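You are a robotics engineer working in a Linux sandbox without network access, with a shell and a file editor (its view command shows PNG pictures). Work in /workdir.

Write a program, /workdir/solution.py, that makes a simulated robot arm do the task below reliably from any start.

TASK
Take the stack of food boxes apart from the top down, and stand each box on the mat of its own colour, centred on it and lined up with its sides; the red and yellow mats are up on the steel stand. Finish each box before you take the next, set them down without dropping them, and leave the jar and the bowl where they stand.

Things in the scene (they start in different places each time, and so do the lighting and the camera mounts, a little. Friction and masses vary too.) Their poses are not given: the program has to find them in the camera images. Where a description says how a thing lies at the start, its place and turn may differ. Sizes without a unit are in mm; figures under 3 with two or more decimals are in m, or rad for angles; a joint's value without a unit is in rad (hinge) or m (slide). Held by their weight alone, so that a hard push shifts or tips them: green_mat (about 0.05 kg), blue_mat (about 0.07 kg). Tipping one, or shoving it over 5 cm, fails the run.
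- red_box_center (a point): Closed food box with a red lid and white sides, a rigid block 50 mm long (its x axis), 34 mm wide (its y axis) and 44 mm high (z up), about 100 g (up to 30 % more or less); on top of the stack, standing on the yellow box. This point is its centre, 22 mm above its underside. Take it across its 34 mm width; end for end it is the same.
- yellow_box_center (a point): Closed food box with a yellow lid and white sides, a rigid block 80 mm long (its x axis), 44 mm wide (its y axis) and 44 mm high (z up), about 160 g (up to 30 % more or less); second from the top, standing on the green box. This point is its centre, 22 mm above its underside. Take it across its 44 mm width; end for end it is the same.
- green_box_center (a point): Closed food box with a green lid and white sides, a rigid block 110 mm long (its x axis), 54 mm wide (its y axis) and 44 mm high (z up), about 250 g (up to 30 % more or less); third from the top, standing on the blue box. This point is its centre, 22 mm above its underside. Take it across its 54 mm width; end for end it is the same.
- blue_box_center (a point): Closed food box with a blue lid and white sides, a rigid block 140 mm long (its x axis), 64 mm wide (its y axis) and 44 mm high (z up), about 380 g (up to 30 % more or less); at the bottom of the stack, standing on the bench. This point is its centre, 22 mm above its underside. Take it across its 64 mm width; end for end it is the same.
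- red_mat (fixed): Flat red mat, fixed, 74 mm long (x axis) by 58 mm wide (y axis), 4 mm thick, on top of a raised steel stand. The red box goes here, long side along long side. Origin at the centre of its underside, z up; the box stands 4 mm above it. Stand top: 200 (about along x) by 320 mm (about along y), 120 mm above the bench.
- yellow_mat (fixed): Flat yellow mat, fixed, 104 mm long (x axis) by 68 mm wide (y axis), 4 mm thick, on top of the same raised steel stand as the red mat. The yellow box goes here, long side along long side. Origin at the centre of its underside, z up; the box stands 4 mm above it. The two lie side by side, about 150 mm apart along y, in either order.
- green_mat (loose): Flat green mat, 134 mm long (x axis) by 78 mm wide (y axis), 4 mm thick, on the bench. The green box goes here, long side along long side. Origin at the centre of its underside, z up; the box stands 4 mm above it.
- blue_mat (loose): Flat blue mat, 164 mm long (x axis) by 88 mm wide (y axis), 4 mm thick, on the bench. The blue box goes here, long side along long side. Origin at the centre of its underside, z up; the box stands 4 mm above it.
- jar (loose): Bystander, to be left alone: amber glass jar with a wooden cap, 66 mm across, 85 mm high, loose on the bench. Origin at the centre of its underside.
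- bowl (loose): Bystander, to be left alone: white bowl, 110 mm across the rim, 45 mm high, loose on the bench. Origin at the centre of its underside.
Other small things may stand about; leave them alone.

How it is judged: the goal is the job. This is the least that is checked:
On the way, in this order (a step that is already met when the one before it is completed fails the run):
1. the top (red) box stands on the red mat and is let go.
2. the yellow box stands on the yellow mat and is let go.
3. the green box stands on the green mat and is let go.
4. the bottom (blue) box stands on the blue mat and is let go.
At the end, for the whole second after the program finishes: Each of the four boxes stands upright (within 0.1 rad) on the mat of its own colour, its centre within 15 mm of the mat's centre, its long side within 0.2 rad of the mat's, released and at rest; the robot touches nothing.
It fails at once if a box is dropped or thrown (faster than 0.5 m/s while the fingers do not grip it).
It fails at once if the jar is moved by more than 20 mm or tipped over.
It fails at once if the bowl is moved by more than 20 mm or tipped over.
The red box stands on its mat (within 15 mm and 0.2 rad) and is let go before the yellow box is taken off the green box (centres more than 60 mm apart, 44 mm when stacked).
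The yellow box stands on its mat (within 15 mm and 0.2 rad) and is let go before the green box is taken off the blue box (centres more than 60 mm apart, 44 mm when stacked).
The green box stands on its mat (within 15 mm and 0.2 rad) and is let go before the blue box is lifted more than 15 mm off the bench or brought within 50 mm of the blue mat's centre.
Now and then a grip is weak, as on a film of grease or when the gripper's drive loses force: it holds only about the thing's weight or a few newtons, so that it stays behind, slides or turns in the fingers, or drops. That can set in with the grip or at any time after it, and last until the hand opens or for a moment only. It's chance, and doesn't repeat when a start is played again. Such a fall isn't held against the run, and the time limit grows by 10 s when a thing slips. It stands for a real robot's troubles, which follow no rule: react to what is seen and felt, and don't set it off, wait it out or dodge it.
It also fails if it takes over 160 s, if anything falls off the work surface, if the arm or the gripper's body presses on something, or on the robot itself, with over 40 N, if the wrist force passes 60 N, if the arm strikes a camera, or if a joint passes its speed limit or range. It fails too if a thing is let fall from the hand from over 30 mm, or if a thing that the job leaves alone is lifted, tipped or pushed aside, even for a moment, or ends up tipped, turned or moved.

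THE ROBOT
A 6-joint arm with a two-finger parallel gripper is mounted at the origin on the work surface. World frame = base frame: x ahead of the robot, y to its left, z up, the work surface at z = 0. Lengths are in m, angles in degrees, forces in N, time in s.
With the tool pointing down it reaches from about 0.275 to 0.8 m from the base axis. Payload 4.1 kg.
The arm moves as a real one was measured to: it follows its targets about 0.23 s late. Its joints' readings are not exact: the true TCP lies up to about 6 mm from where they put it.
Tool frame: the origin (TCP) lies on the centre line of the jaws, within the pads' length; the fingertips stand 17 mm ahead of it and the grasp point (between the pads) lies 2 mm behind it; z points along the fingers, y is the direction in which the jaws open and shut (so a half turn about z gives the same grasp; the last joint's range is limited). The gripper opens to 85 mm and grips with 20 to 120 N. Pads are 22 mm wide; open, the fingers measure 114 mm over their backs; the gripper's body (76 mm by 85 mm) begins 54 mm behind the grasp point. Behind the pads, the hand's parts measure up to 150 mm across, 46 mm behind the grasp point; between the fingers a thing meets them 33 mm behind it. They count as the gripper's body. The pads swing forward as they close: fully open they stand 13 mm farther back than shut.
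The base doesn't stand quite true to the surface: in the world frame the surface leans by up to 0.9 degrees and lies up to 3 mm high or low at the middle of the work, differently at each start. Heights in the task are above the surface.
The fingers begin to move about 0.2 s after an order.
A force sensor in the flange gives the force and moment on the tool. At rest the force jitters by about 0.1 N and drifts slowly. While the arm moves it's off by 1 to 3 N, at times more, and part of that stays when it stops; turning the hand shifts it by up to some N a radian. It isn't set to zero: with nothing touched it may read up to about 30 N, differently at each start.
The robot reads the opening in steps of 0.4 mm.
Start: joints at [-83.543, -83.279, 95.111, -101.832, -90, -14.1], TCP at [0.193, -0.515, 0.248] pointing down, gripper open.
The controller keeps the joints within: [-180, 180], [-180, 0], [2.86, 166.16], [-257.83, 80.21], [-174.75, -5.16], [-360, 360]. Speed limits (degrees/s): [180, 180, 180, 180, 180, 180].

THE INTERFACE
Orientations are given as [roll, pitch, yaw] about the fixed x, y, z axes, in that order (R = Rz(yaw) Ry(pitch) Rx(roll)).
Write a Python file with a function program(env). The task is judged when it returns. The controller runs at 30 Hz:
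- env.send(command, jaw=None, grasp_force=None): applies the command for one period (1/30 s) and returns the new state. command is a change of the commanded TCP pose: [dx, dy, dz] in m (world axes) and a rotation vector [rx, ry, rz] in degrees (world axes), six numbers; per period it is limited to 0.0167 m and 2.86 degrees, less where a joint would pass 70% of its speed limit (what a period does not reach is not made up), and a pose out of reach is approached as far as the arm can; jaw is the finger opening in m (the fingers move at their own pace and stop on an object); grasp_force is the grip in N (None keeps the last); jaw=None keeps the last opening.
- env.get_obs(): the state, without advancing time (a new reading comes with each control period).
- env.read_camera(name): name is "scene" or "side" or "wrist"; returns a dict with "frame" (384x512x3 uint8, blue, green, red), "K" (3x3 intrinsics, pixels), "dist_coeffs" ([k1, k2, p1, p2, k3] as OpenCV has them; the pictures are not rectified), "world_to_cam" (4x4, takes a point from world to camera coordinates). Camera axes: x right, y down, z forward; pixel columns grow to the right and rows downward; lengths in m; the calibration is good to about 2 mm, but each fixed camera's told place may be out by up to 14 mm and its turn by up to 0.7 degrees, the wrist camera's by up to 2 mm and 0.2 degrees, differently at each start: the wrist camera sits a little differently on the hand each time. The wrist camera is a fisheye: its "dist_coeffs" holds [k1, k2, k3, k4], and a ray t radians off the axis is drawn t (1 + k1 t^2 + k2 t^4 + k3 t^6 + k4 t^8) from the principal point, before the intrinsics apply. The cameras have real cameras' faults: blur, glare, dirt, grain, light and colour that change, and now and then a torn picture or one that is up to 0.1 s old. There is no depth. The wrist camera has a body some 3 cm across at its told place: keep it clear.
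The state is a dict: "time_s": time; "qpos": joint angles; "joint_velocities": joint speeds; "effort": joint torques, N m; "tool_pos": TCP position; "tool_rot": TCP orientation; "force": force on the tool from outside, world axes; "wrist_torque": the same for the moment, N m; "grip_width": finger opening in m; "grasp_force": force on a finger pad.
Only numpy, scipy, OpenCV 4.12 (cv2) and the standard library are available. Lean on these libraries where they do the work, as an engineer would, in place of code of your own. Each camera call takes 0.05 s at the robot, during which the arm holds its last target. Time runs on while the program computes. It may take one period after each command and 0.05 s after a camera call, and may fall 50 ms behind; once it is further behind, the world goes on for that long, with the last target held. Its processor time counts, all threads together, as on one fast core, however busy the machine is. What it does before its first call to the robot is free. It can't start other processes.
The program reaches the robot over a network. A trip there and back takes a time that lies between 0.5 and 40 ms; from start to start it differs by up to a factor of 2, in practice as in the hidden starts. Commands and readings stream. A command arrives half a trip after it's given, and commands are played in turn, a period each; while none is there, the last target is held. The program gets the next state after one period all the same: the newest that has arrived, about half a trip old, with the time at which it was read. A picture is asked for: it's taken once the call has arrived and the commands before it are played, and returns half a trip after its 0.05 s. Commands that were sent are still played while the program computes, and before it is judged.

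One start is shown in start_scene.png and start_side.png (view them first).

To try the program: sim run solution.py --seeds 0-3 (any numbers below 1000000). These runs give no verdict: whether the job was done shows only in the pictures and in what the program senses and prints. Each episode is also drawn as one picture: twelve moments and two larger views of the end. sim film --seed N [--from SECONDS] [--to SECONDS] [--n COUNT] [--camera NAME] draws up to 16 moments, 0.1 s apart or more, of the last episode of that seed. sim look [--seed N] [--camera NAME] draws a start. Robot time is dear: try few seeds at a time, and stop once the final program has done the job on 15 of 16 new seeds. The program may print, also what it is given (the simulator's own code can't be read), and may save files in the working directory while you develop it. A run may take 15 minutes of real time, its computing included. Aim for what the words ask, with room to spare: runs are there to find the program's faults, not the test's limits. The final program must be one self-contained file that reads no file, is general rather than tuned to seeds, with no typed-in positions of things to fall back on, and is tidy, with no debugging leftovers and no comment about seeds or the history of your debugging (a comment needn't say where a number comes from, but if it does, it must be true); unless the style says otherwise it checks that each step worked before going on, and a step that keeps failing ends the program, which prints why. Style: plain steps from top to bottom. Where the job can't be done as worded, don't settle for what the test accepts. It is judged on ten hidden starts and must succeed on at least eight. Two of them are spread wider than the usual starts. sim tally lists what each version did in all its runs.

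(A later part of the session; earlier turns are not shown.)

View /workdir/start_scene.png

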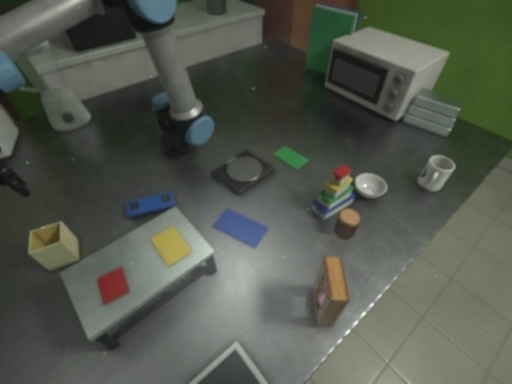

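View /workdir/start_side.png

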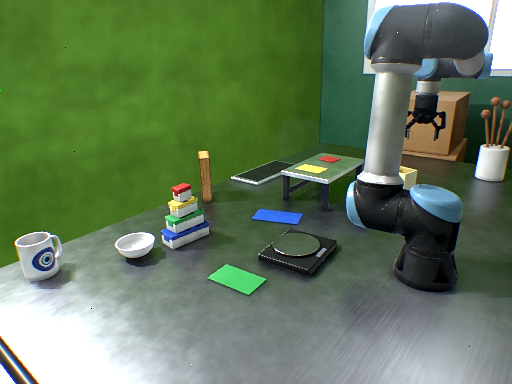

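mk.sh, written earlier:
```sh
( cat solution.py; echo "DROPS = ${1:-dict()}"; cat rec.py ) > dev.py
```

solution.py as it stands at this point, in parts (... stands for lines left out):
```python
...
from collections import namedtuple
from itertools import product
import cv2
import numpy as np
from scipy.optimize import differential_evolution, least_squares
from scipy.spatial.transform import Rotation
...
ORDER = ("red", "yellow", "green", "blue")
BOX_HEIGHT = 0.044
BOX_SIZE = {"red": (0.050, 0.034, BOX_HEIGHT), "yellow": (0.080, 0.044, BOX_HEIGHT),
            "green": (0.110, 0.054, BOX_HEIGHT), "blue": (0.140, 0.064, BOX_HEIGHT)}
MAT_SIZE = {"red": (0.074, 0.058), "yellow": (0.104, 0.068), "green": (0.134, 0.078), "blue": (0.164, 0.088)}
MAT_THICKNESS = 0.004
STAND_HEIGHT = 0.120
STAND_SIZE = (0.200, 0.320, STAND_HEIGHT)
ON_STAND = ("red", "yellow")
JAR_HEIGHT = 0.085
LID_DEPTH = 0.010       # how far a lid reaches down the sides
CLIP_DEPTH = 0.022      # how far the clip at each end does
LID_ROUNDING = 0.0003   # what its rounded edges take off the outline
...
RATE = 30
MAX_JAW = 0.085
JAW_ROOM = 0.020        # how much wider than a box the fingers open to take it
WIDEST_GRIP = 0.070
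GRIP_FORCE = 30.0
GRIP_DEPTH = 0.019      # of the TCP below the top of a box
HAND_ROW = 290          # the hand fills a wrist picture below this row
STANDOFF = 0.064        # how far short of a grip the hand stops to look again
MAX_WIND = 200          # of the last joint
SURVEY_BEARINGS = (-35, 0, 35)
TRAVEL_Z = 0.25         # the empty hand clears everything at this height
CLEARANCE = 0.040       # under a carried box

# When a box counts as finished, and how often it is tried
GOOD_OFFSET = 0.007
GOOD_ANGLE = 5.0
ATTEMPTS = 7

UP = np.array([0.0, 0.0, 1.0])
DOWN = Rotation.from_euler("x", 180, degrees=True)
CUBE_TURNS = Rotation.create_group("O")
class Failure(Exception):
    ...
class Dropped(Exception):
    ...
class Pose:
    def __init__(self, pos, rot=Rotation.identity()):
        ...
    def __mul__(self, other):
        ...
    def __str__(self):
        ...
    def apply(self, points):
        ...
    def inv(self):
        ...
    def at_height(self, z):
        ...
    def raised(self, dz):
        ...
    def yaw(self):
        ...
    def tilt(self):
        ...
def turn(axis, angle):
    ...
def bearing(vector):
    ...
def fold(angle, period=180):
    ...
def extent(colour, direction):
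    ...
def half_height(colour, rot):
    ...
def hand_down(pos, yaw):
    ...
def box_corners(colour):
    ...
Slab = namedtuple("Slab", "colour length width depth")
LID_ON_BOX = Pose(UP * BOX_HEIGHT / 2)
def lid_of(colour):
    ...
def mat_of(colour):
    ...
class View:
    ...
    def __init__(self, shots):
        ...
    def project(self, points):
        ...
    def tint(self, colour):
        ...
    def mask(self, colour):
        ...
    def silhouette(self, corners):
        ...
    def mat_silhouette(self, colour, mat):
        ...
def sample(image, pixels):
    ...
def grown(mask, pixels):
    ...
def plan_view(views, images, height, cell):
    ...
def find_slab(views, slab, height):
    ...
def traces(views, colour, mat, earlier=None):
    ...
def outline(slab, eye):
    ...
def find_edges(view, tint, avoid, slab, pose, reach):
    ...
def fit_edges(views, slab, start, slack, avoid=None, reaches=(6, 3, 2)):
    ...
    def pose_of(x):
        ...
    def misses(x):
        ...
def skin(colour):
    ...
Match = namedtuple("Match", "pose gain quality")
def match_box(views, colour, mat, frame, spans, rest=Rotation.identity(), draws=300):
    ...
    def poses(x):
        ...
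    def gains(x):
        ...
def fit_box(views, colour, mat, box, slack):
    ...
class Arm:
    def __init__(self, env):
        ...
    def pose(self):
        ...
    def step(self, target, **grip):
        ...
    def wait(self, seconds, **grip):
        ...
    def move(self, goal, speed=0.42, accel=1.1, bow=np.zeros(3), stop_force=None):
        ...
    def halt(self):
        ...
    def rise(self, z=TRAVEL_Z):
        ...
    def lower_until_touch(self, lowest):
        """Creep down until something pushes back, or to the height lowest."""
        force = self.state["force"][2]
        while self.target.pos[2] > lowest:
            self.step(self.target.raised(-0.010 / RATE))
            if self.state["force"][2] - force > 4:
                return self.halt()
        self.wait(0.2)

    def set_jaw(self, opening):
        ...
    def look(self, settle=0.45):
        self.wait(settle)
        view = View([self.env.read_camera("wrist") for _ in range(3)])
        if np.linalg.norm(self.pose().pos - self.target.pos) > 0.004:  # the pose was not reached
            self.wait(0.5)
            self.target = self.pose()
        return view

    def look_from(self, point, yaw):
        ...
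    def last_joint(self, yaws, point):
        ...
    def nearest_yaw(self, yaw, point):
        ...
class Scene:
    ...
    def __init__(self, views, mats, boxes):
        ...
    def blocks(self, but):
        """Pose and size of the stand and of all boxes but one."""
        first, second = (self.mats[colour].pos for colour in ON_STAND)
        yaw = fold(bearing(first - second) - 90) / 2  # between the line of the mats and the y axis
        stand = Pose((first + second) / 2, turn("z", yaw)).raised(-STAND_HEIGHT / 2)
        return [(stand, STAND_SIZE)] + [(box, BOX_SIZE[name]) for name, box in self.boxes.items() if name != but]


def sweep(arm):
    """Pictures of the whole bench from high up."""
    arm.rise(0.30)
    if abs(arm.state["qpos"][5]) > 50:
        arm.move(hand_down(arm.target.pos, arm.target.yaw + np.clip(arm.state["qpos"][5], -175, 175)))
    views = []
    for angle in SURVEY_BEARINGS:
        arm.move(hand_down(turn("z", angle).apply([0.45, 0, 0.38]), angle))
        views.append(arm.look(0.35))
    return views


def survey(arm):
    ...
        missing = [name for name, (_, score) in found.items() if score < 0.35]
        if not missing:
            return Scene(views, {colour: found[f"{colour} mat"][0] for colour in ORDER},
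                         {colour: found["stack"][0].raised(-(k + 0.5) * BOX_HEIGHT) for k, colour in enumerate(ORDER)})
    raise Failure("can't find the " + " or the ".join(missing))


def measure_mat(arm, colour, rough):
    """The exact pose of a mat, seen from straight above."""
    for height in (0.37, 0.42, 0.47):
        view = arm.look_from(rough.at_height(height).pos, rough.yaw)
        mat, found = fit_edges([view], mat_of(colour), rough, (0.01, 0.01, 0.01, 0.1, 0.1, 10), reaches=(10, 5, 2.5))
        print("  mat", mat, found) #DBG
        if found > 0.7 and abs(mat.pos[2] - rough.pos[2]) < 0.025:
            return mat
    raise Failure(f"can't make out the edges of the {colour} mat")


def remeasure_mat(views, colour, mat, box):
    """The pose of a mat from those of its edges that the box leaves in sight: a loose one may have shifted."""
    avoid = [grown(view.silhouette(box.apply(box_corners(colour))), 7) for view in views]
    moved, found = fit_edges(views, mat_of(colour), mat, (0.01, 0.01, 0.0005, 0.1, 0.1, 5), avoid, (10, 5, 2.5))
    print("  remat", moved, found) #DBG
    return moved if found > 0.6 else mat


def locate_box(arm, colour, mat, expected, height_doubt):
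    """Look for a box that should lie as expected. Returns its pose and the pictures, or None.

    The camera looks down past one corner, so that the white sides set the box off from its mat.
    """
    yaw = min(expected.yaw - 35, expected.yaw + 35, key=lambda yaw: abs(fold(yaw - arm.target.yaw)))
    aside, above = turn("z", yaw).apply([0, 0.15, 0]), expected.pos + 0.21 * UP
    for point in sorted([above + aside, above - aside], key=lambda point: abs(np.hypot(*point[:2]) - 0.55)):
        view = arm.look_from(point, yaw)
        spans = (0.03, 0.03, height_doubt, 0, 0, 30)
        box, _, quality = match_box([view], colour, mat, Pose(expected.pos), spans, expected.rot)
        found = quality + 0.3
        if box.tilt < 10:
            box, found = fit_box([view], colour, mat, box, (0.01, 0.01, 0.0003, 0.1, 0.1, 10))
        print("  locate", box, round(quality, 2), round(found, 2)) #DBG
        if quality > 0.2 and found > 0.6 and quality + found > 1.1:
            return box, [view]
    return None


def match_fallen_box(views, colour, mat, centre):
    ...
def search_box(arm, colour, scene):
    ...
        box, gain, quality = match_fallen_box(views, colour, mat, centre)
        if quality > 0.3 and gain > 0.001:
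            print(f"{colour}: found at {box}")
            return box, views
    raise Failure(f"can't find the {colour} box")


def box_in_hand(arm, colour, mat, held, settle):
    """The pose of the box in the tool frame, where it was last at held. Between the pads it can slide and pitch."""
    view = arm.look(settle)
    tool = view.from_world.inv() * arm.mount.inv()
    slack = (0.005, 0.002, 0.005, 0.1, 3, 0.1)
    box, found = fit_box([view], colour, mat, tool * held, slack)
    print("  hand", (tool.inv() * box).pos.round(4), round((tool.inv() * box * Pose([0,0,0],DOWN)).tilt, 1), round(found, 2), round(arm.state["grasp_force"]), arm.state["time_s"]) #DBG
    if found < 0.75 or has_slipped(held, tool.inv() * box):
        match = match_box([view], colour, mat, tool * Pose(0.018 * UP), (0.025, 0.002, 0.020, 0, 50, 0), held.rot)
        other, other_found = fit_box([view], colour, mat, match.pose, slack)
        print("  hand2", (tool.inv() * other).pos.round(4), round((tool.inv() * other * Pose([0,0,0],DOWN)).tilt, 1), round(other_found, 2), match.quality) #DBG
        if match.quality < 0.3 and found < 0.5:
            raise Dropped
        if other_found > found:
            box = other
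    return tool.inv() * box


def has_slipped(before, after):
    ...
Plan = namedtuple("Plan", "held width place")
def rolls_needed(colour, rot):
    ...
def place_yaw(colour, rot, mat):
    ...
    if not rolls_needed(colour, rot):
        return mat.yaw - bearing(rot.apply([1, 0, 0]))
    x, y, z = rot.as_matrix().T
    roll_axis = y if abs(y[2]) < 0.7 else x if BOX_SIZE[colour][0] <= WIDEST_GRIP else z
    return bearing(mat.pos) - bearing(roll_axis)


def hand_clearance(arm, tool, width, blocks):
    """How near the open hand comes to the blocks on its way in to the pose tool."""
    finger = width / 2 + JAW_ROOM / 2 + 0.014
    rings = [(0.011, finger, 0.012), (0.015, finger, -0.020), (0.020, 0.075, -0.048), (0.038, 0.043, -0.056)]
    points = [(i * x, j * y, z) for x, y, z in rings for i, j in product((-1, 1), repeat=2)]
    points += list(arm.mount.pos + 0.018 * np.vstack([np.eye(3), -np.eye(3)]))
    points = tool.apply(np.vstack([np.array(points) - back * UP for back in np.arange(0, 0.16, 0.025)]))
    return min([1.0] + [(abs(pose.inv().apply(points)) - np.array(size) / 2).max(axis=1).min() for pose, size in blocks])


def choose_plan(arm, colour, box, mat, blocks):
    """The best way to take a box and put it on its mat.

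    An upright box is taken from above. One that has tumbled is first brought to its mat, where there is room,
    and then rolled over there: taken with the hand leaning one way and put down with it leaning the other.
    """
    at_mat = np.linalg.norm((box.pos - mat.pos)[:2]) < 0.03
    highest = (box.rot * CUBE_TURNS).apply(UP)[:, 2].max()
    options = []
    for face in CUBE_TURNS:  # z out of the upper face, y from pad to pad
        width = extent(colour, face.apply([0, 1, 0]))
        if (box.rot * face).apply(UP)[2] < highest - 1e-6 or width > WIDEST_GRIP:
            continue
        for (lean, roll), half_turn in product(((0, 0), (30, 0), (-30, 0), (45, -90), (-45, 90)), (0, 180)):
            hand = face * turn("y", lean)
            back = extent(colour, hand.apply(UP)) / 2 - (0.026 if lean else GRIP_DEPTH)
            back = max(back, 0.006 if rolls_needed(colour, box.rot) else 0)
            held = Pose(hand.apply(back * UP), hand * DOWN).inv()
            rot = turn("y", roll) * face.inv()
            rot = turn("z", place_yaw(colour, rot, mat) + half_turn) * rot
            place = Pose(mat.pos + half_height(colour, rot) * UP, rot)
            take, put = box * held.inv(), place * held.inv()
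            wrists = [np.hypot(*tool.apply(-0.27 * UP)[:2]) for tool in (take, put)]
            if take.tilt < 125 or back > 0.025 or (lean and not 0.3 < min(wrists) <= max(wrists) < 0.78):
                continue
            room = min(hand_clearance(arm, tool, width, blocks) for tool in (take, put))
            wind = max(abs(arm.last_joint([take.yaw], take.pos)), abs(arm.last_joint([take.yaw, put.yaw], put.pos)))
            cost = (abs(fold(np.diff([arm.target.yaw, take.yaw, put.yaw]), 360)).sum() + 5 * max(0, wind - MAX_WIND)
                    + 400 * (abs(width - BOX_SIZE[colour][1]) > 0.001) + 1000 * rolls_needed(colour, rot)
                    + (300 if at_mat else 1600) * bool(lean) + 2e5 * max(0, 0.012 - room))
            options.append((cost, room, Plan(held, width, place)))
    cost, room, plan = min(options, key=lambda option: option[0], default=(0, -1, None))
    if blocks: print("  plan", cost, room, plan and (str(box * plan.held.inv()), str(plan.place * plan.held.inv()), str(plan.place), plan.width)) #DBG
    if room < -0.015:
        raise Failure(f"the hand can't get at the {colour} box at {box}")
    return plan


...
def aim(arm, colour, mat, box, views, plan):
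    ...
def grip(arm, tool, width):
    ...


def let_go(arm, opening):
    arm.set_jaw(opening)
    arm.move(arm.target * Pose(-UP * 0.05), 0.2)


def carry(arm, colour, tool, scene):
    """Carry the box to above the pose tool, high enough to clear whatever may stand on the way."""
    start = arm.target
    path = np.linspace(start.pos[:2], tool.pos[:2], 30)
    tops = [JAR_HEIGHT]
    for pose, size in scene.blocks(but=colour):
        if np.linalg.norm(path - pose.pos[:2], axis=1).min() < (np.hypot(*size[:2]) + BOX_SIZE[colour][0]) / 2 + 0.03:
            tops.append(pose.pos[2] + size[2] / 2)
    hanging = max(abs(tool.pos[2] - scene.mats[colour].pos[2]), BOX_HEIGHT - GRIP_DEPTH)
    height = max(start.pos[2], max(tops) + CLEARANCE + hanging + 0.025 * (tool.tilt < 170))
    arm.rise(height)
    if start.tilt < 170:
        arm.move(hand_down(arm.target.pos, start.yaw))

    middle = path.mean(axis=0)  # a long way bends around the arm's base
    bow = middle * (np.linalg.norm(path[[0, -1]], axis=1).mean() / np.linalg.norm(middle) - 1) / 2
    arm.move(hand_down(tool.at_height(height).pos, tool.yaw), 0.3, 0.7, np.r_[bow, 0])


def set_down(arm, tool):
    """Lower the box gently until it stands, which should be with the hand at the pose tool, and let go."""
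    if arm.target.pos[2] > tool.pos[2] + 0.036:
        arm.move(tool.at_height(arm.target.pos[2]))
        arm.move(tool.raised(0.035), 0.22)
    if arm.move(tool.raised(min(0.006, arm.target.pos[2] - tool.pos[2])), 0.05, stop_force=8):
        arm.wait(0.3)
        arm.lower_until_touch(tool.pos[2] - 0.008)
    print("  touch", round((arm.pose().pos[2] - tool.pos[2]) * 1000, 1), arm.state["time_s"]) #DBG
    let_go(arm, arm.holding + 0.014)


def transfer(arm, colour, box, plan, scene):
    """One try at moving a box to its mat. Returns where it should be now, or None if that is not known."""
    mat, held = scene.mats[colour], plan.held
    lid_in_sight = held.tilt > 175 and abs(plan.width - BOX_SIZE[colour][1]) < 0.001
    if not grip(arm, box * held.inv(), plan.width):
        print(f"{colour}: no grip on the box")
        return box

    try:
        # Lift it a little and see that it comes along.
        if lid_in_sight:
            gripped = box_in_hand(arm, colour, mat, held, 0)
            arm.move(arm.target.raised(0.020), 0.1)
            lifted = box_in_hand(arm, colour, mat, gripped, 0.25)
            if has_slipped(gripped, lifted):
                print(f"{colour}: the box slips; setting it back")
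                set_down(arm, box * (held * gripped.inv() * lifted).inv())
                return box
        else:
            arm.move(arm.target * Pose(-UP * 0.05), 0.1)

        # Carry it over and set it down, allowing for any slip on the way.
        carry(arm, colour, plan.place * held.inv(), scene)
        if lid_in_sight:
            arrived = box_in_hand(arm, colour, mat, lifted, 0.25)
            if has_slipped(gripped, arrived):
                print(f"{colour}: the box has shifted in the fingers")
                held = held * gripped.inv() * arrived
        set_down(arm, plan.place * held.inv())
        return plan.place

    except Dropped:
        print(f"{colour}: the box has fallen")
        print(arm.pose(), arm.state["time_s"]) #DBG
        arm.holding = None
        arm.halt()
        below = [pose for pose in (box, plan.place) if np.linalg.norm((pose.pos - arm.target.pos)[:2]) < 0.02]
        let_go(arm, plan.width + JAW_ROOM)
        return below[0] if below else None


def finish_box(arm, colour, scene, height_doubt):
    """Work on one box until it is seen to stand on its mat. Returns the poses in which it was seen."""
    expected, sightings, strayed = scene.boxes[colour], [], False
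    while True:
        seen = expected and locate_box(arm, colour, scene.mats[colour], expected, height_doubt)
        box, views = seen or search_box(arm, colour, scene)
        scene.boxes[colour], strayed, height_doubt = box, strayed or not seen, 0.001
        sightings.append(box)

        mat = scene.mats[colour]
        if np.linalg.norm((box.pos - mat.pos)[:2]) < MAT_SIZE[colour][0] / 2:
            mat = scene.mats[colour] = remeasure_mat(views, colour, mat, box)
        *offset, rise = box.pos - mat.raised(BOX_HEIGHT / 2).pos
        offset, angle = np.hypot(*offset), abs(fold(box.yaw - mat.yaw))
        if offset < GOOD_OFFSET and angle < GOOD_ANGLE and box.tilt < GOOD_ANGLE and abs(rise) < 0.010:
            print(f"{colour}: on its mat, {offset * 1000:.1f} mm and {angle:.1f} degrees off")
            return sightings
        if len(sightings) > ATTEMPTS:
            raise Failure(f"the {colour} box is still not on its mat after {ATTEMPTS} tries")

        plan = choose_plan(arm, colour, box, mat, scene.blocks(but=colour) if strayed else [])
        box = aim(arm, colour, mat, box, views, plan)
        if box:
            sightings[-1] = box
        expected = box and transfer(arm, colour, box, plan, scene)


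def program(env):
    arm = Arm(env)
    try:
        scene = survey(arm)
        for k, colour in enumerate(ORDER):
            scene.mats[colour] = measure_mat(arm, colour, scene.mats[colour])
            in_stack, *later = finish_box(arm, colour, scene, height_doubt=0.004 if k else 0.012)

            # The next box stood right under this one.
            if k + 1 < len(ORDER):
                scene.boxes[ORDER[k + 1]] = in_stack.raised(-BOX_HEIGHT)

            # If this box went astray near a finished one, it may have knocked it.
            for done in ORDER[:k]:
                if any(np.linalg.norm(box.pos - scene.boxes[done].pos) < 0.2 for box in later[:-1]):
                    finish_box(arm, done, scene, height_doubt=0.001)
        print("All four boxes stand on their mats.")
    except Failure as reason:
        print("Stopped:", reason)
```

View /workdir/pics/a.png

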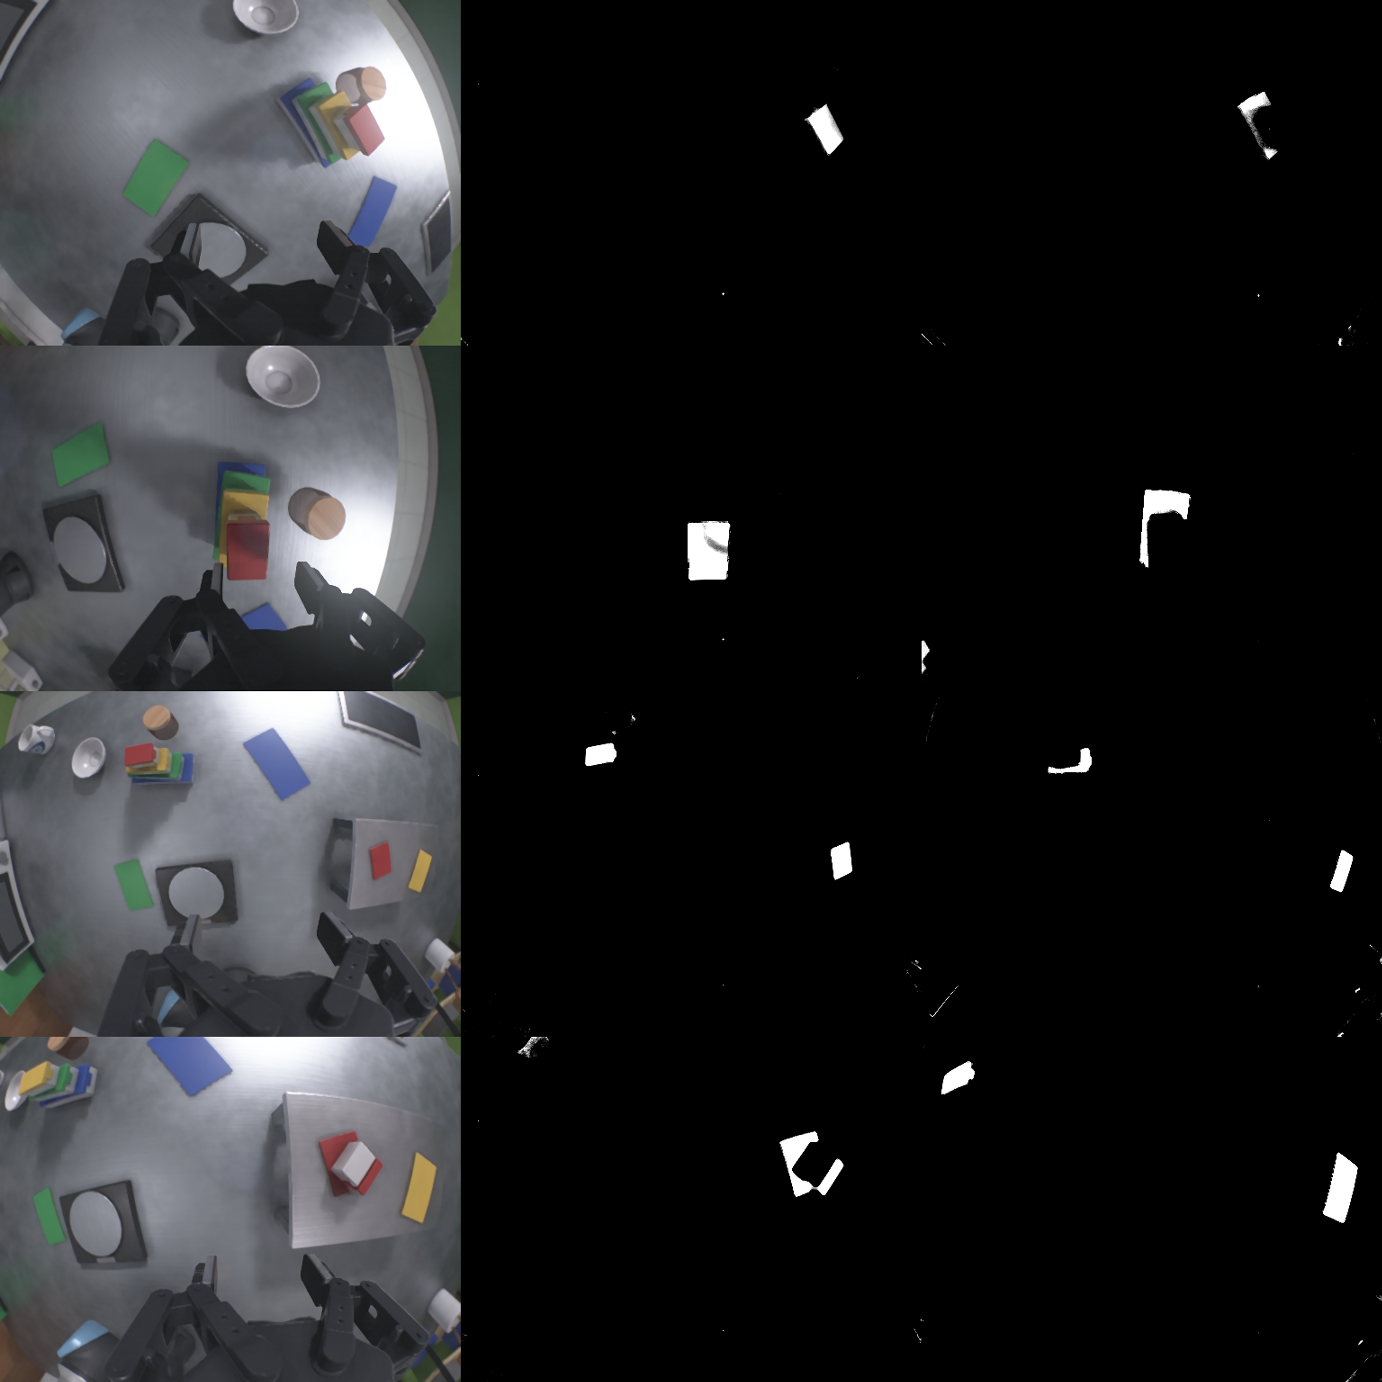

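```bash
cd /workdir; python3 - <<'E'
s=open('/workdir/solution.py').read()
def rep(a,b):
    global s
    assert s.count(a)==1,(a,s.count(a))
    s=s.replace(a,b)
def between(a,b,new):
    global s
    i=s.index(a); j=s.index(b,i) if b else len(s)
    s=s[:i]+new+s[j:]
rep('''        force = self.state["force"][2]
        while self.target.pos[2] > lowest:
            self.step(self.target.raised(-0.010 / RATE))
            if self.state["force"][2] - force > 4:
                return self.halt()
''','''        free, felt = self.state["force"][2], 0
        while self.target.pos[2] > lowest:
            self.step(self.target.raised(-0.010 / RATE))
            felt = felt + 1 if self.state["force"][2] - free > 3.5 else 0
            if felt == 2:
                return self.halt()
''')
between('def sweep(arm):','def measure_mat','''def sweep(arm, radius=SURVEY_RADII[0]):
    """Pictures of the whole bench from high up."""
    arm.rise(0.30)
    if abs(arm.state["qpos"][5]) > 50:  # unwind the last joint
        arm.move(hand_down(arm.target.pos, arm.target.yaw + np.clip(arm.state["qpos"][5], -175, 175)))
    views = []
    for angle in SURVEY_BEARINGS:
        arm.move(hand_down(turn("z", angle).apply([radius, 0, 0.38]), angle))
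        views.append(arm.look(0.35))
    return views


def survey(arm):
    """Find the mats and the stack roughly."""
    wanted = {f"{colour} mat": (mat_of(colour), MAT_THICKNESS + STAND_HEIGHT * (colour in ON_STAND))
              for colour in ORDER}
    wanted["stack"] = (lid_of(ORDER[0]), len(ORDER) * BOX_HEIGHT)
    views = []
    for radius in SURVEY_RADII:
        views += sweep(arm, radius)
        found = {name: find_slab(views, *wanted[name]) for name in wanted}
        print({name: (str(pose), round(score, 2)) for name, (pose, score) in found.items()}) #DBG
        worst = min(found, key=lambda name: found[name][1])
        if found[worst][1] > 0.5:
            break
    if found[worst][1] < 0.3:
        raise Failure(f"can't find the {worst}")
    mats = {colour: found[f"{colour} mat"][0] for colour in ORDER}
    boxes = {colour: found["stack"][0].raised(-(k + 0.5) * BOX_HEIGHT) for k, colour in enumerate(ORDER)}
    return Scene(views[:len(SURVEY_BEARINGS)], mats, boxes)


''')
rep("SURVEY_BEARINGS = (-35, 0, 35)\n","SURVEY_BEARINGS = (-35, 0, 35)\nSURVEY_RADII = (0.47, 0.58)\n")
rep("def locate_box(arm, colour, mat, expected, height_doubt):","def locate_box(arm, colour, mat, expected):")
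rep('''        spans = (0.03, 0.03, height_doubt, 0, 0, 30)
''','''        spans = (0.03, 0.03, 0.001, 0, 0, 30)
''')
rep('''        found = quality + 0.3
        if box.tilt < 10:
            box, found = fit_box([view], colour, mat, box, (0.01, 0.01, 0.0003, 0.1, 0.1, 10))
        print("  locate", box, round(quality, 2), round(found, 2)) #DBG
        if quality > 0.2 and found > 0.6 and quality + found > 1.1:
''','''        sure = quality > 0.45
        if box.tilt < 45:
            box, found = fit_box([view], colour, mat, box, (0.01, 0.01, 0.0003, 0.1, 0.1, 10))
            sure = quality > 0.2 and found > 0.6 and quality + found > 1.1
        print("  locate", box, round(quality, 2), box.tilt < 45 and round(found, 2)) #DBG
        if sure:
''')
rep('''        if match.quality < 0.3 and found < 0.5:
            raise Dropped
        if other_found > found:
            box = other
    return tool.inv() * box
''','''        if other_found > found:
            box, found = other, other_found
    return tool.inv() * box if found > 0.6 else held
''')
rep('''def hand_clearance(arm, tool, width, blocks):
    """How near the open hand comes to the blocks on its way in to the pose tool."""
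''','''def hand_clearance(arm, tool, width, blocks):
    """How near the open hand comes, on its way in to the pose tool, to the blocks that reach up to it."""
''')
rep('''    return min([1.0] + [(abs(pose.inv().apply(points)) - np.array(size) / 2).max(axis=1).min() for pose, size in blocks])
''','''    return min([(abs(pose.inv().apply(points)) - np.array(size) / 2).max(axis=1).min()
                for pose, size in blocks if pose.pos[2] + size[2] / 2 > tool.pos[2] - 0.012], default=1.0)
''')
rep("def choose_plan(arm, colour, box, mat, blocks):","def choose_plan(arm, colour, box, mat, blocks, shunned_yaw):")
rep("back = max(back, 0.006 if rolls_needed(colour, box.rot) else 0)","back = max(back, 0.010 if lean else 0.006 if rolls_needed(colour, box.rot) else 0)")
between("            cost = (abs(fold(","            options.append",'''            turning = abs(fold(np.diff([arm.target.yaw, take.yaw, put.yaw]), 360)).sum()
            cost = (turning + 5 * max(0, wind - MAX_WIND)
                    + 300 * (shunned_yaw is not None and abs(fold(take.yaw - shunned_yaw, 360)) < 45)
                    + 400 * (abs(width - BOX_SIZE[colour][1]) > 0.001)
                    + 1000 * rolls_needed(colour, rot)
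                    + (300 if at_mat else 1600) * bool(lean)
                    + 2e5 * max(0, 0.012 - room))
''')
between("def carry(","def set_down",'''def carrying_height(arm, colour, tool, scene):
    """The height of the TCP at which the box clears whatever may stand on its way to the pose tool."""
    path = np.linspace(arm.target.pos[:2], tool.pos[:2], 30)
    tops = [JAR_HEIGHT]
    for pose, size in scene.blocks(but=colour):
        near = (np.hypot(*size[:2]) + BOX_SIZE[colour][0]) / 2 + 0.03
        if np.linalg.norm(path - pose.pos[:2], axis=1).min() < near:
            tops.append(pose.pos[2] + size[2] / 2)
    hanging = tool.pos[2] - scene.mats[colour].pos[2] + 0.025 * (tool.tilt < 170)
    return max(tops) + CLEARANCE + hanging


def carry(arm, tool):
    """Carry the box level to above the pose tool. A long way bends around the arm's base."""
    start = arm.target
    if start.tilt < 170:
        arm.move(hand_down(start.pos, start.yaw))
    middle = (start.pos + tool.pos) / 2 * [1, 1, 0]
    radius = min(0.5, (np.hypot(*start.pos[:2]) + np.hypot(*tool.pos[:2])) / 2)
    bow = middle * max(0, radius / np.linalg.norm(middle) - 1)
    arm.move(hand_down(tool.at_height(start.pos[2]).pos, tool.yaw), 0.28, 0.7, bow)


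''')
rep('''    if arm.move(tool.raised(min(0.006, arm.target.pos[2] - tool.pos[2])), 0.05, stop_force=8):
        arm.wait(0.3)
        arm.lower_until_touch(tool.pos[2] - 0.008)
''','''    arm.move(tool.raised(min(0.006, arm.target.pos[2] - tool.pos[2])), 0.05, stop_force=8)
    arm.wait(0.3)
    arm.lower_until_touch(tool.pos[2] - 0.008)
''')
between("def transfer(",None,'''def transfer(arm, colour, box, plan, scene):
    """One try at moving a box to its mat. Returns where it should be now, or None if that is not known."""
    take, put = box * plan.held.inv(), plan.place * plan.held.inv()
    lid_in_sight = plan.held.tilt > 175 and abs(plan.width - BOX_SIZE[colour][1]) < 0.001

    def in_hand(last):
        return box_in_hand(arm, colour, scene.mats[colour], last) if lid_in_sight else last

    if not grip(arm, take, plan.width):
        print(f"{colour}: no grip on the box")
        return box

    try:
        # Lift it, first only a little, and see that it comes along.
        gripped = now = in_hand(plan.held)
        lifted = arm.target * Pose(-UP * (0.020 if lid_in_sight else 0.045))
        raised = lifted.at_height(max(lifted.pos[2], carrying_height(arm, colour, put, scene)))
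        for stop, speed in ((lifted, 0.1), (raised, 0.3)):
            arm.move(stop, speed)
            now = in_hand(now)
            if has_slipped(gripped, now) or arm.state["grasp_force"] < GRIP_FORCE / 3:
                print(f"{colour}: the grip is not holding; setting the box back")
                set_down(arm, box * (now * gripped.inv() * plan.held).inv())
                return box

        # Carry it over and set it down, allowing for any slip on the way.
        carry(arm, put)
        now = in_hand(now)
        if has_slipped(gripped, now):
            print(f"{colour}: the box has shifted in the fingers")
            put = plan.place * (now * gripped.inv() * plan.held).inv()
        set_down(arm, put)
        return plan.place

    except Dropped:
        print(f"{colour}: the box has fallen")
        print(arm.pose(), arm.state["time_s"]) #DBG
        arm.halt()
        below = [pose for pose in (box, plan.place) if np.linalg.norm((pose.pos - arm.target.pos)[:2]) < 0.02]
        let_go(arm, plan.width + JAW_ROOM)
        return min(below, key=lambda pose: np.linalg.norm(pose.pos - arm.target.pos), default=None)


def finish_box(arm, colour, scene):
    """Work on one box until it is seen to stand on its mat. Returns the poses in which it was seen."""
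    expected, sightings, strayed, shunned_yaw = scene.boxes[colour], [], False, None
    while True:
        # See where it is.
        seen = expected and locate_box(arm, colour, scene.mats[colour], expected)
        box, views = seen or search_box(arm, colour, scene)
        scene.boxes[colour], strayed = box, strayed or not seen
        sightings.append(box)

        # Stop if that is on its mat.
        mat = scene.mats[colour]
        if np.linalg.norm((box.pos - mat.pos)[:2]) < MAT_SIZE[colour][0] / 2:
            mat = scene.mats[colour] = remeasure_mat(views, colour, mat, box)
        *offset, rise = box.pos - mat.raised(BOX_HEIGHT / 2).pos
        offset, angle = np.hypot(*offset), abs(fold(box.yaw - mat.yaw))
        if offset < GOOD_OFFSET and angle < GOOD_ANGLE and box.tilt < GOOD_ANGLE and abs(rise) < 0.010:
            print(f"{colour}: on its mat, {offset * 1000:.1f} mm and {angle:.1f} degrees off")
            return sightings
        if len(sightings) > ATTEMPTS:
            raise Failure(f"the {colour} box is still not on its mat after {ATTEMPTS} tries")

        # Otherwise take a closer look and move it there.
        plan = choose_plan(arm, colour, box, mat, scene.blocks(but=colour) if strayed else [], shunned_yaw)
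        aimed = aim(arm, colour, mat, box, views, plan)
        if aimed:
            sightings[-1], shunned_yaw = aimed, None
            expected = transfer(arm, colour, aimed, plan, scene)
        else:
            print(f"{colour}: no clear sight of the box; trying from the other side")
            expected, shunned_yaw = box, arm.target.yaw
            arm.move(arm.target * Pose(-UP * 0.05))


def program(env):
    arm = Arm(env)
    try:
        scene = survey(arm)
        for k, colour in enumerate(ORDER):
            scene.mats[colour] = measure_mat(arm, colour, scene.mats[colour])
            in_stack, *later = finish_box(arm, colour, scene)

            # The next box stood right under this one.
            if k + 1 < len(ORDER):
                scene.boxes[ORDER[k + 1]] = in_stack.raised(-BOX_HEIGHT)

            # If this box went astray near a finished one, it may have knocked it.
            astray = [box.pos for box in later[:-1] if np.linalg.norm(box.pos - in_stack.pos) > 0.02]
            for done in ORDER[:k]:
                if any(np.linalg.norm(pos - scene.boxes[done].pos) < 0.2 for pos in astray):
                    finish_box(arm, done, scene)
        print("All four boxes stand on their mats.")
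    except Failure as reason:
        print("Stopped:", reason)
''')
rep("def box_in_hand(arm, colour, mat, held, settle):","def box_in_hand(arm, colour, mat, held):")
rep("    view = arm.look(settle)\n    tool =","    view = arm.look(0.15)\n    tool =")
rep('''        view = View([self.env.read_camera("wrist") for _ in range(3)])
        if np.linalg.norm(self.pose().pos - self.target.pos) > 0.004:  # the pose was not reached
            self.wait(0.5)
            self.target = self.pose()
        return view
''','''        if np.linalg.norm(self.pose().pos - self.target.pos) > 0.005:  # still under way, or out of reach
            self.wait(0.7)
            self.target = self.pose()
        return View([self.env.read_camera("wrist") for _ in range(3)])
''')
rep("view = arm.look(0.15)","view = arm.look(0.2)")
open('/workdir/solution.py','w').write(s)
E
sh mk.sh "{1:0.3,'stop':'yellow'}"; sim run dev.py --seeds 12 | grep -v "hand \| mat ("; sh mk.sh "{2:0.2,'stop':'green'}"; sim run dev.py --seeds 13-15 | grep -v "hand \| mat ("
```

```text
seed 12: ran (66.08 s, 1.23 s of it while the program computed)
  peaks (forces smoothed over 0.04 s; joint_speed as a share of its limit): {'wrist_N': 13.98, 'joint_speed': 0.51}
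  printed:
    {'red mat': ('(450, -450, 124) mm, yaw 162, tilt 0', 0.83), 'yellow mat': ('(430, -314, 124) mm, yaw 174, tilt 0', 0.81), 'green mat': ('(710, -82, 4) mm, yaw 24, tilt 0', 0.69), 'blue mat': ('(426, 458, 4) mm, yaw 6, tilt 0', 0.81), 'stack': ('(522, 294, 176) mm, yaw 108, tilt 0', 0.82)}
      locate (525, 296, 154) mm, yaw 109, tilt 0 0.86 1.0
      aim0 (523, 293, 158) mm, yaw 109, tilt 0 0.8332206712576923
      aim (523, 292, 159) mm, yaw 109, tilt 0 1.0
    STAGED DROP
    red: the box has fallen
    (493, -95, 197) mm, yaw -44, tilt 180 20.7583
      guess [ 0.598 -0.03   0.02 ] [ 0.598 -0.03   0.04 ]
      fallen [('(596, -25, 5) mm, yaw -82, tilt 0', -0.0052, -0.14), ('(579, -22, 24) mm, yaw 80, tilt 90', 0.0112, 0.69), ('(614, -29, 22) mm, yaw 167, tilt 90', 0.0039, 0.22), ('(635, -35, 10) mm, yaw 176, tilt 180', -0.0011, -0.38)]
    red: found at (579, -22, 24) mm, yaw 80, tilt 90
      plan 1461.7802495254273 0.11144538674769636 ('(579, -22, 30) mm, yaw -10, tilt 180', '(447, -448, 155) mm, yaw 45, tilt 180', '(447, -448, 149) mm, yaw 135, tilt 90', np.float64(0.05))
      aim0 (579, -22, 24) mm, yaw 80, tilt 90 0.8305254293562614
      aim (579, -22, 24) mm, yaw 80, tilt 90 0.8305254293562614
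      touch 2.4 44.2667
      locate (449, -446, 148) mm, yaw 134, tilt 90 0.76 False
      remat (447, -447, 131) mm, yaw 162, tilt 0 1.0
      plan 783.3660611334326 1.0 ('(454, -441, 155) mm, yaw 44, tilt 135', '(445, -453, 161) mm, yaw 72, tilt 135', '(447, -447, 153) mm, yaw 162, tilt 0', np.float64(0.05))
      aim0 (448, -447, 150) mm, yaw 134, tilt 90 0.7758721171231497
      aim (448, -447, 150) mm, yaw 134, tilt 90 0.7758721171231497
      touch -1.2 59.9
      locate (448, -447, 152) mm, yaw 161, tilt 0 0.66 0.97
      remat (448, -446, 131) mm, yaw 161, tilt 0 1.0
    red: on its mat, 0.9 mm and 0.4 degrees off
    Stopped: test over
    saved r14_29146
seed 12 drawn, picture: /workdir/pics/film_18_12.png
1 run
seed 13: ran (88.53 s, 1.61 s of it while the program computed)
  peaks (forces smoothed over 0.04 s; joint_speed as a share of its limit): {'wrist_N': 9.91, 'joint_speed': 0.58}
  printed:
    {'red mat': ('(622, -354, 124) mm, yaw 156, tilt 0', 0.83), 'yellow mat': ('(590, -202, 124) mm, yaw 12, tilt 0', 0.82), 'green mat': ('(666, 10, 4) mm, yaw 12, tilt 0', 0.74), 'blue mat': ('(502, 454, 4) mm, yaw 30, tilt 0', 0.8), 'stack': ('(614, 122, 176) mm, yaw 24, tilt 0', 0.83)}
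      locate (614, 124, 154) mm, yaw 23, tilt 0 0.81 1.0
      aim0 (613, 121, 158) mm, yaw 23, tilt 0 0.7944619586974725
      aim (614, 121, 158) mm, yaw 23, tilt 0 1.0
      touch 1.1 22.2167
      locate (619, -354, 147) mm, yaw -23, tilt 0 0.61 0.93
      remat (620, -352, 126) mm, yaw 157, tilt 0 1.0
    red: on its mat, 1.9 mm and 0.0 degrees off
      locate (612, 122, 114) mm, yaw 25, tilt 0 0.88 1.0
      aim0 (613, 123, 113) mm, yaw 25, tilt 0 0.9228520181776514
      aim (613, 123, 114) mm, yaw 25, tilt 0 1.0
    STAGED DROP
    yellow: the box has fallen
    (592, -154, 192) mm, yaw 12, tilt 180 37.0167
      guess [ 0.662 -0.054  0.02 ] [ 0.662 -0.054  0.04 ]
      fallen [('(669, -59, 5) mm, yaw -13, tilt 0', -0.0125, -0.17), ('(675, -37, 24) mm, yaw -14, tilt 90', 0.0224, 0.8), ('(683, -39, 11) mm, yaw -104, tilt 90', 0.0088, 0.34), ('(676, -9, 10) mm, yaw -11, tilt 180', -0.0015, -0.34)]
    yellow: found at (675, -37, 24) mm, yaw -14, tilt 90
      plan 2785.0104802493615 0.012690189390325124 ('(663, -34, 37) mm, yaw -14, tilt 135', '(576, -198, 180) mm, yaw 161, tilt 135', '(588, -203, 167) mm, yaw 180, tilt 90', np.float64(0.044000000000000004))
      aim0 (674, -36, 24) mm, yaw -14, tilt 90 0.8056378640307201
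      aim (674, -36, 24) mm, yaw -14, tilt 90 0.8056378640307201
      touch 0.5 66.675
      locate (588, -201, 166) mm, yaw 162, tilt 90 0.82 False
      remat (588, -200, 127) mm, yaw 10, tilt 0 1.0
      plan 435.34150205068596 0.05089752248864667 ('(592, -189, 179) mm, yaw 68, tilt 135', '(576, -202, 162) mm, yaw 10, tilt 135', '(588, -200, 149) mm, yaw 10, tilt 0', np.float64(0.044000000000000004))
      aim0 (587, -202, 169) mm, yaw 180, tilt 90 0.8752136517836091
      aim (587, -202, 169) mm, yaw 180, tilt 90 0.8752136517836091
      touch 0.5 82.5167
      locate (590, -201, 148) mm, yaw 10, tilt 0 0.61 0.98
      remat (586, -202, 127) mm, yaw 10, tilt 0 1.0
    yellow: on its mat, 3.6 mm and 0.0 degrees off
      locate (620, -354, 146) mm, yaw -23, tilt 0 0.6 0.92
      remat (621, -352, 126) mm, yaw 157, tilt 0 1.0
    red: on its mat, 1.4 mm and 0.1 degrees off
    Stopped: test over
    saved r16_703
seed 14: ran (67.51 s, 3.23 s of it while the program computed)
  peaks (forces smoothed over 0.04 s; joint_speed as a share of its limit): {'wrist_N': 17.98, 'joint_speed': 0.45}
  printed:
    {'red mat': ('(478, -146, 124) mm, yaw 12, tilt 0', 0.84), 'yellow mat': ('(482, -298, 124) mm, yaw 168, tilt 0', 0.84), 'green mat': ('(666, -46, 4) mm, yaw 18, tilt 0', 0.88), 'blue mat': ('(546, 238, 4) mm, yaw 24, tilt 0', 0.79), 'stack': ('(518, 394, 176) mm, yaw 162, tilt 0', 0.81)}
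      locate (518, 395, 154) mm, yaw 161, tilt 0 0.86 1.0
      aim0 (519, 395, 155) mm, yaw 161, tilt 0 0.8766948662914358
      aim (518, 395, 155) mm, yaw 160, tilt 0 1.0
      touch -0.5 22.3333
      locate (478, -149, 148) mm, yaw -167, tilt 0 0.64 0.97
      remat (477, -149, 127) mm, yaw 13, tilt 0 1.0
    red: on its mat, 0.7 mm and 0.4 degrees off
      locate (516, 396, 111) mm, yaw 165, tilt 0 0.87 1.0
      aim0 (516, 397, 110) mm, yaw 164, tilt 0 0.918309516531271
      aim (516, 397, 111) mm, yaw 164, tilt 0 1.0
    STAGED DROP
    yellow: the box has fallen
    (503, 115, 235) mm, yaw -14, tilt 180 38.975
      guess [ 0.822 -0.214  0.18 ] [ 0.822 -0.214  0.18 ]
      fallen [('(867, -259, 145) mm, yaw 18, tilt 0', -0.0916, -1.0), ('(867, -259, 145) mm, yaw 73, tilt 90', -0.0166, -0.99), ('(867, -259, 215) mm, yaw 14, tilt 90', -0.0145, -0.69), ('(777, -170, 145) mm, yaw 66, tilt 180', -0.0044, -0.98)]
      guess [ 0.83  -0.094  0.18 ] [ 0.83  -0.094  0.18 ]
      fallen [('(875, -139, 147) mm, yaw 180, tilt 0', -0.0966, -1.0), ('(875, -137, 145) mm, yaw 88, tilt 90', -0.0178, -0.99), ('(875, -139, 145) mm, yaw -18, tilt 90', -0.0182, -0.99), ('(785, -54, 145) mm, yaw 78, tilt 180', -0.0047, -0.98)]
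      guess [0.51587755 0.39610455 0.11073396] [0.51587755 0.39610455 0.11073396]
      fallen [('(561, 441, 76) mm, yaw 126, tilt 0', -0.0905, -1.0), ('(560, 441, 76) mm, yaw 133, tilt 90', -0.019, -0.99), ('(559, 440, 76) mm, yaw 34, tilt 90', -0.0197, -0.99), ('(471, 351, 76) mm, yaw -3, tilt 180', -0.0054, -0.98)]
    Stopped: can't find the yellow box
    saved r15_706
seed 15: ran (111.32 s, 1.53 s of it while the program computed)
  peaks (forces smoothed over 0.04 s; joint_speed as a share of its limit): {'wrist_N': 13.3, 'joint_speed': 0.57}
  printed:
    {'red mat': ('(594, -142, 124) mm, yaw 168, tilt 0', 0.75), 'yellow mat': ('(574, -270, 124) mm, yaw 6, tilt 0', 0.86), 'green mat': ('(338, 366, 4) mm, yaw 12, tilt 0', 0.88), 'blue mat': ('(662, 134, 4) mm, yaw 30, tilt 0', 0.81), 'stack': ('(514, 282, 176) mm, yaw 174, tilt 0', 0.85)}
      locate (520, 284, 154) mm, yaw 172, tilt 0 0.83 1.0
      aim0 (516, 281, 160) mm, yaw 172, tilt 0 0.8069325683287695
      aim (516, 281, 160) mm, yaw 172, tilt 0 1.0
      touch 1.7 21.475
      locate (597, -142, 145) mm, yaw 168, tilt 0 0.64 0.98
      remat (597, -143, 124) mm, yaw 168, tilt 0 1.0
    red: on its mat, 1.3 mm and 0.5 degrees off
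      locate (515, 281, 115) mm, yaw 175, tilt 0 0.86 1.0
      aim0 (517, 282, 113) mm, yaw 175, tilt 0 0.9129441241068537
      aim (516, 282, 114) mm, yaw 175, tilt 0 1.0
    STAGED DROP
    yellow: the box has fallen
    (548, -2, 232) mm, yaw 1, tilt 180 37.6417
      guess [0.558 0.138 0.02 ] [0.558 0.13  0.04 ]
      fallen [('(553, 131, 5) mm, yaw 80, tilt 0', -0.0204, -0.28), ('(539, 132, 25) mm, yaw 80, tilt 90', 0.0192, 0.72), ('(539, 128, 11) mm, yaw -21, tilt 90', 0.0068, 0.27), ('(513, 162, 11) mm, yaw 139, tilt 180', -0.0015, -0.39)]
    yellow: found at (539, 132, 25) mm, yaw 80, tilt 90
      plan 2081.528738095976 0.05164297340415442 ('(539, 132, 31) mm, yaw 80, tilt 180', '(575, -273, 150) mm, yaw 65, tilt 180', '(575, -273, 144) mm, yaw 65, tilt 90', np.float64(0.044000000000000004))
      aim0 (539, 132, 25) mm, yaw 79, tilt 90 0.4353677871569411
      aim (539, 132, 25) mm, yaw 79, tilt 90 0.4353677871569411
    yellow: the box has fallen
    (539, 132, 66) mm, yaw 79, tilt 180 56.4083
      locate (539, 158, 24) mm, yaw 76, tilt 90 -0.21 False
      locate (532, 133, 24) mm, yaw 80, tilt 90 0.79 False
      plan 2050.64235228054 0.050191441675037536 ('(532, 133, 30) mm, yaw 80, tilt 180', '(575, -273, 150) mm, yaw 65, tilt 180', '(575, -273, 144) mm, yaw 65, tilt 90', np.float64(0.044000000000000004))
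      aim0 (533, 132, 25) mm, yaw 79, tilt 90 0.3193087952765342
      aim (533, 132, 25) mm, yaw 79, tilt 90 0.3193087952765342
      touch 1.9 73.375
      locate (569, -275, 145) mm, yaw 67, tilt 90 0.84 False
      remat (574, -275, 122) mm, yaw 8, tilt 0 1.0
      plan 1420.427814395894 0.030402397094026173 ('(564, -287, 158) mm, yaw 67, tilt 135', '(562, -269, 175) mm, yaw 154, tilt 135', '(574, -275, 162) mm, yaw 162, tilt 90', np.float64(0.044000000000000004))
      aim0 (570, -273, 146) mm, yaw 66, tilt 90 0.84250393004027
      aim (570, -273, 146) mm, yaw 66, tilt 90 0.84250393004027
      touch 5.0 88.75
      locate (576, -277, 161) mm, yaw 162, tilt 90 0.81 False
      remat (574, -276, 122) mm, yaw 8, tilt 0 1.0
      plan 418.47498746844553 0.02964988069687321 ('(582, -266, 174) mm, yaw 62, tilt 135', '(562, -277, 157) mm, yaw 8, tilt 135', '(574, -276, 144) mm, yaw 8, tilt 0', np.float64(0.044000000000000004))
      aim0 (572, -279, 164) mm, yaw 166, tilt 90 0.6608841337353466
      aim (572, -279, 164) mm, yaw 166, tilt 90 0.6608841337353466
      touch -4.0 104.925
      locate (576, -275, 144) mm, yaw 8, tilt 0 0.72 1.0
      remat (575, -271, 122) mm, yaw 8, tilt 0 1.0
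    yellow: on its mat, 3.1 mm and 0.0 degrees off
      locate (598, -141, 144) mm, yaw 168, tilt 0 0.65 0.98
      remat (597, -143, 124) mm, yaw 168, tilt 0 1.0
    red: on its mat, 1.7 mm and 0.2 degrees off
    Stopped: test over
    saved r17_704
seed 13 drawn, picture: /workdir/pics/film_21_13.png
seed 14 drawn, picture: /workdir/pics/film_21_14.png
seed 15 drawn, picture: /workdir/pics/film_21_15.png
3 run
```

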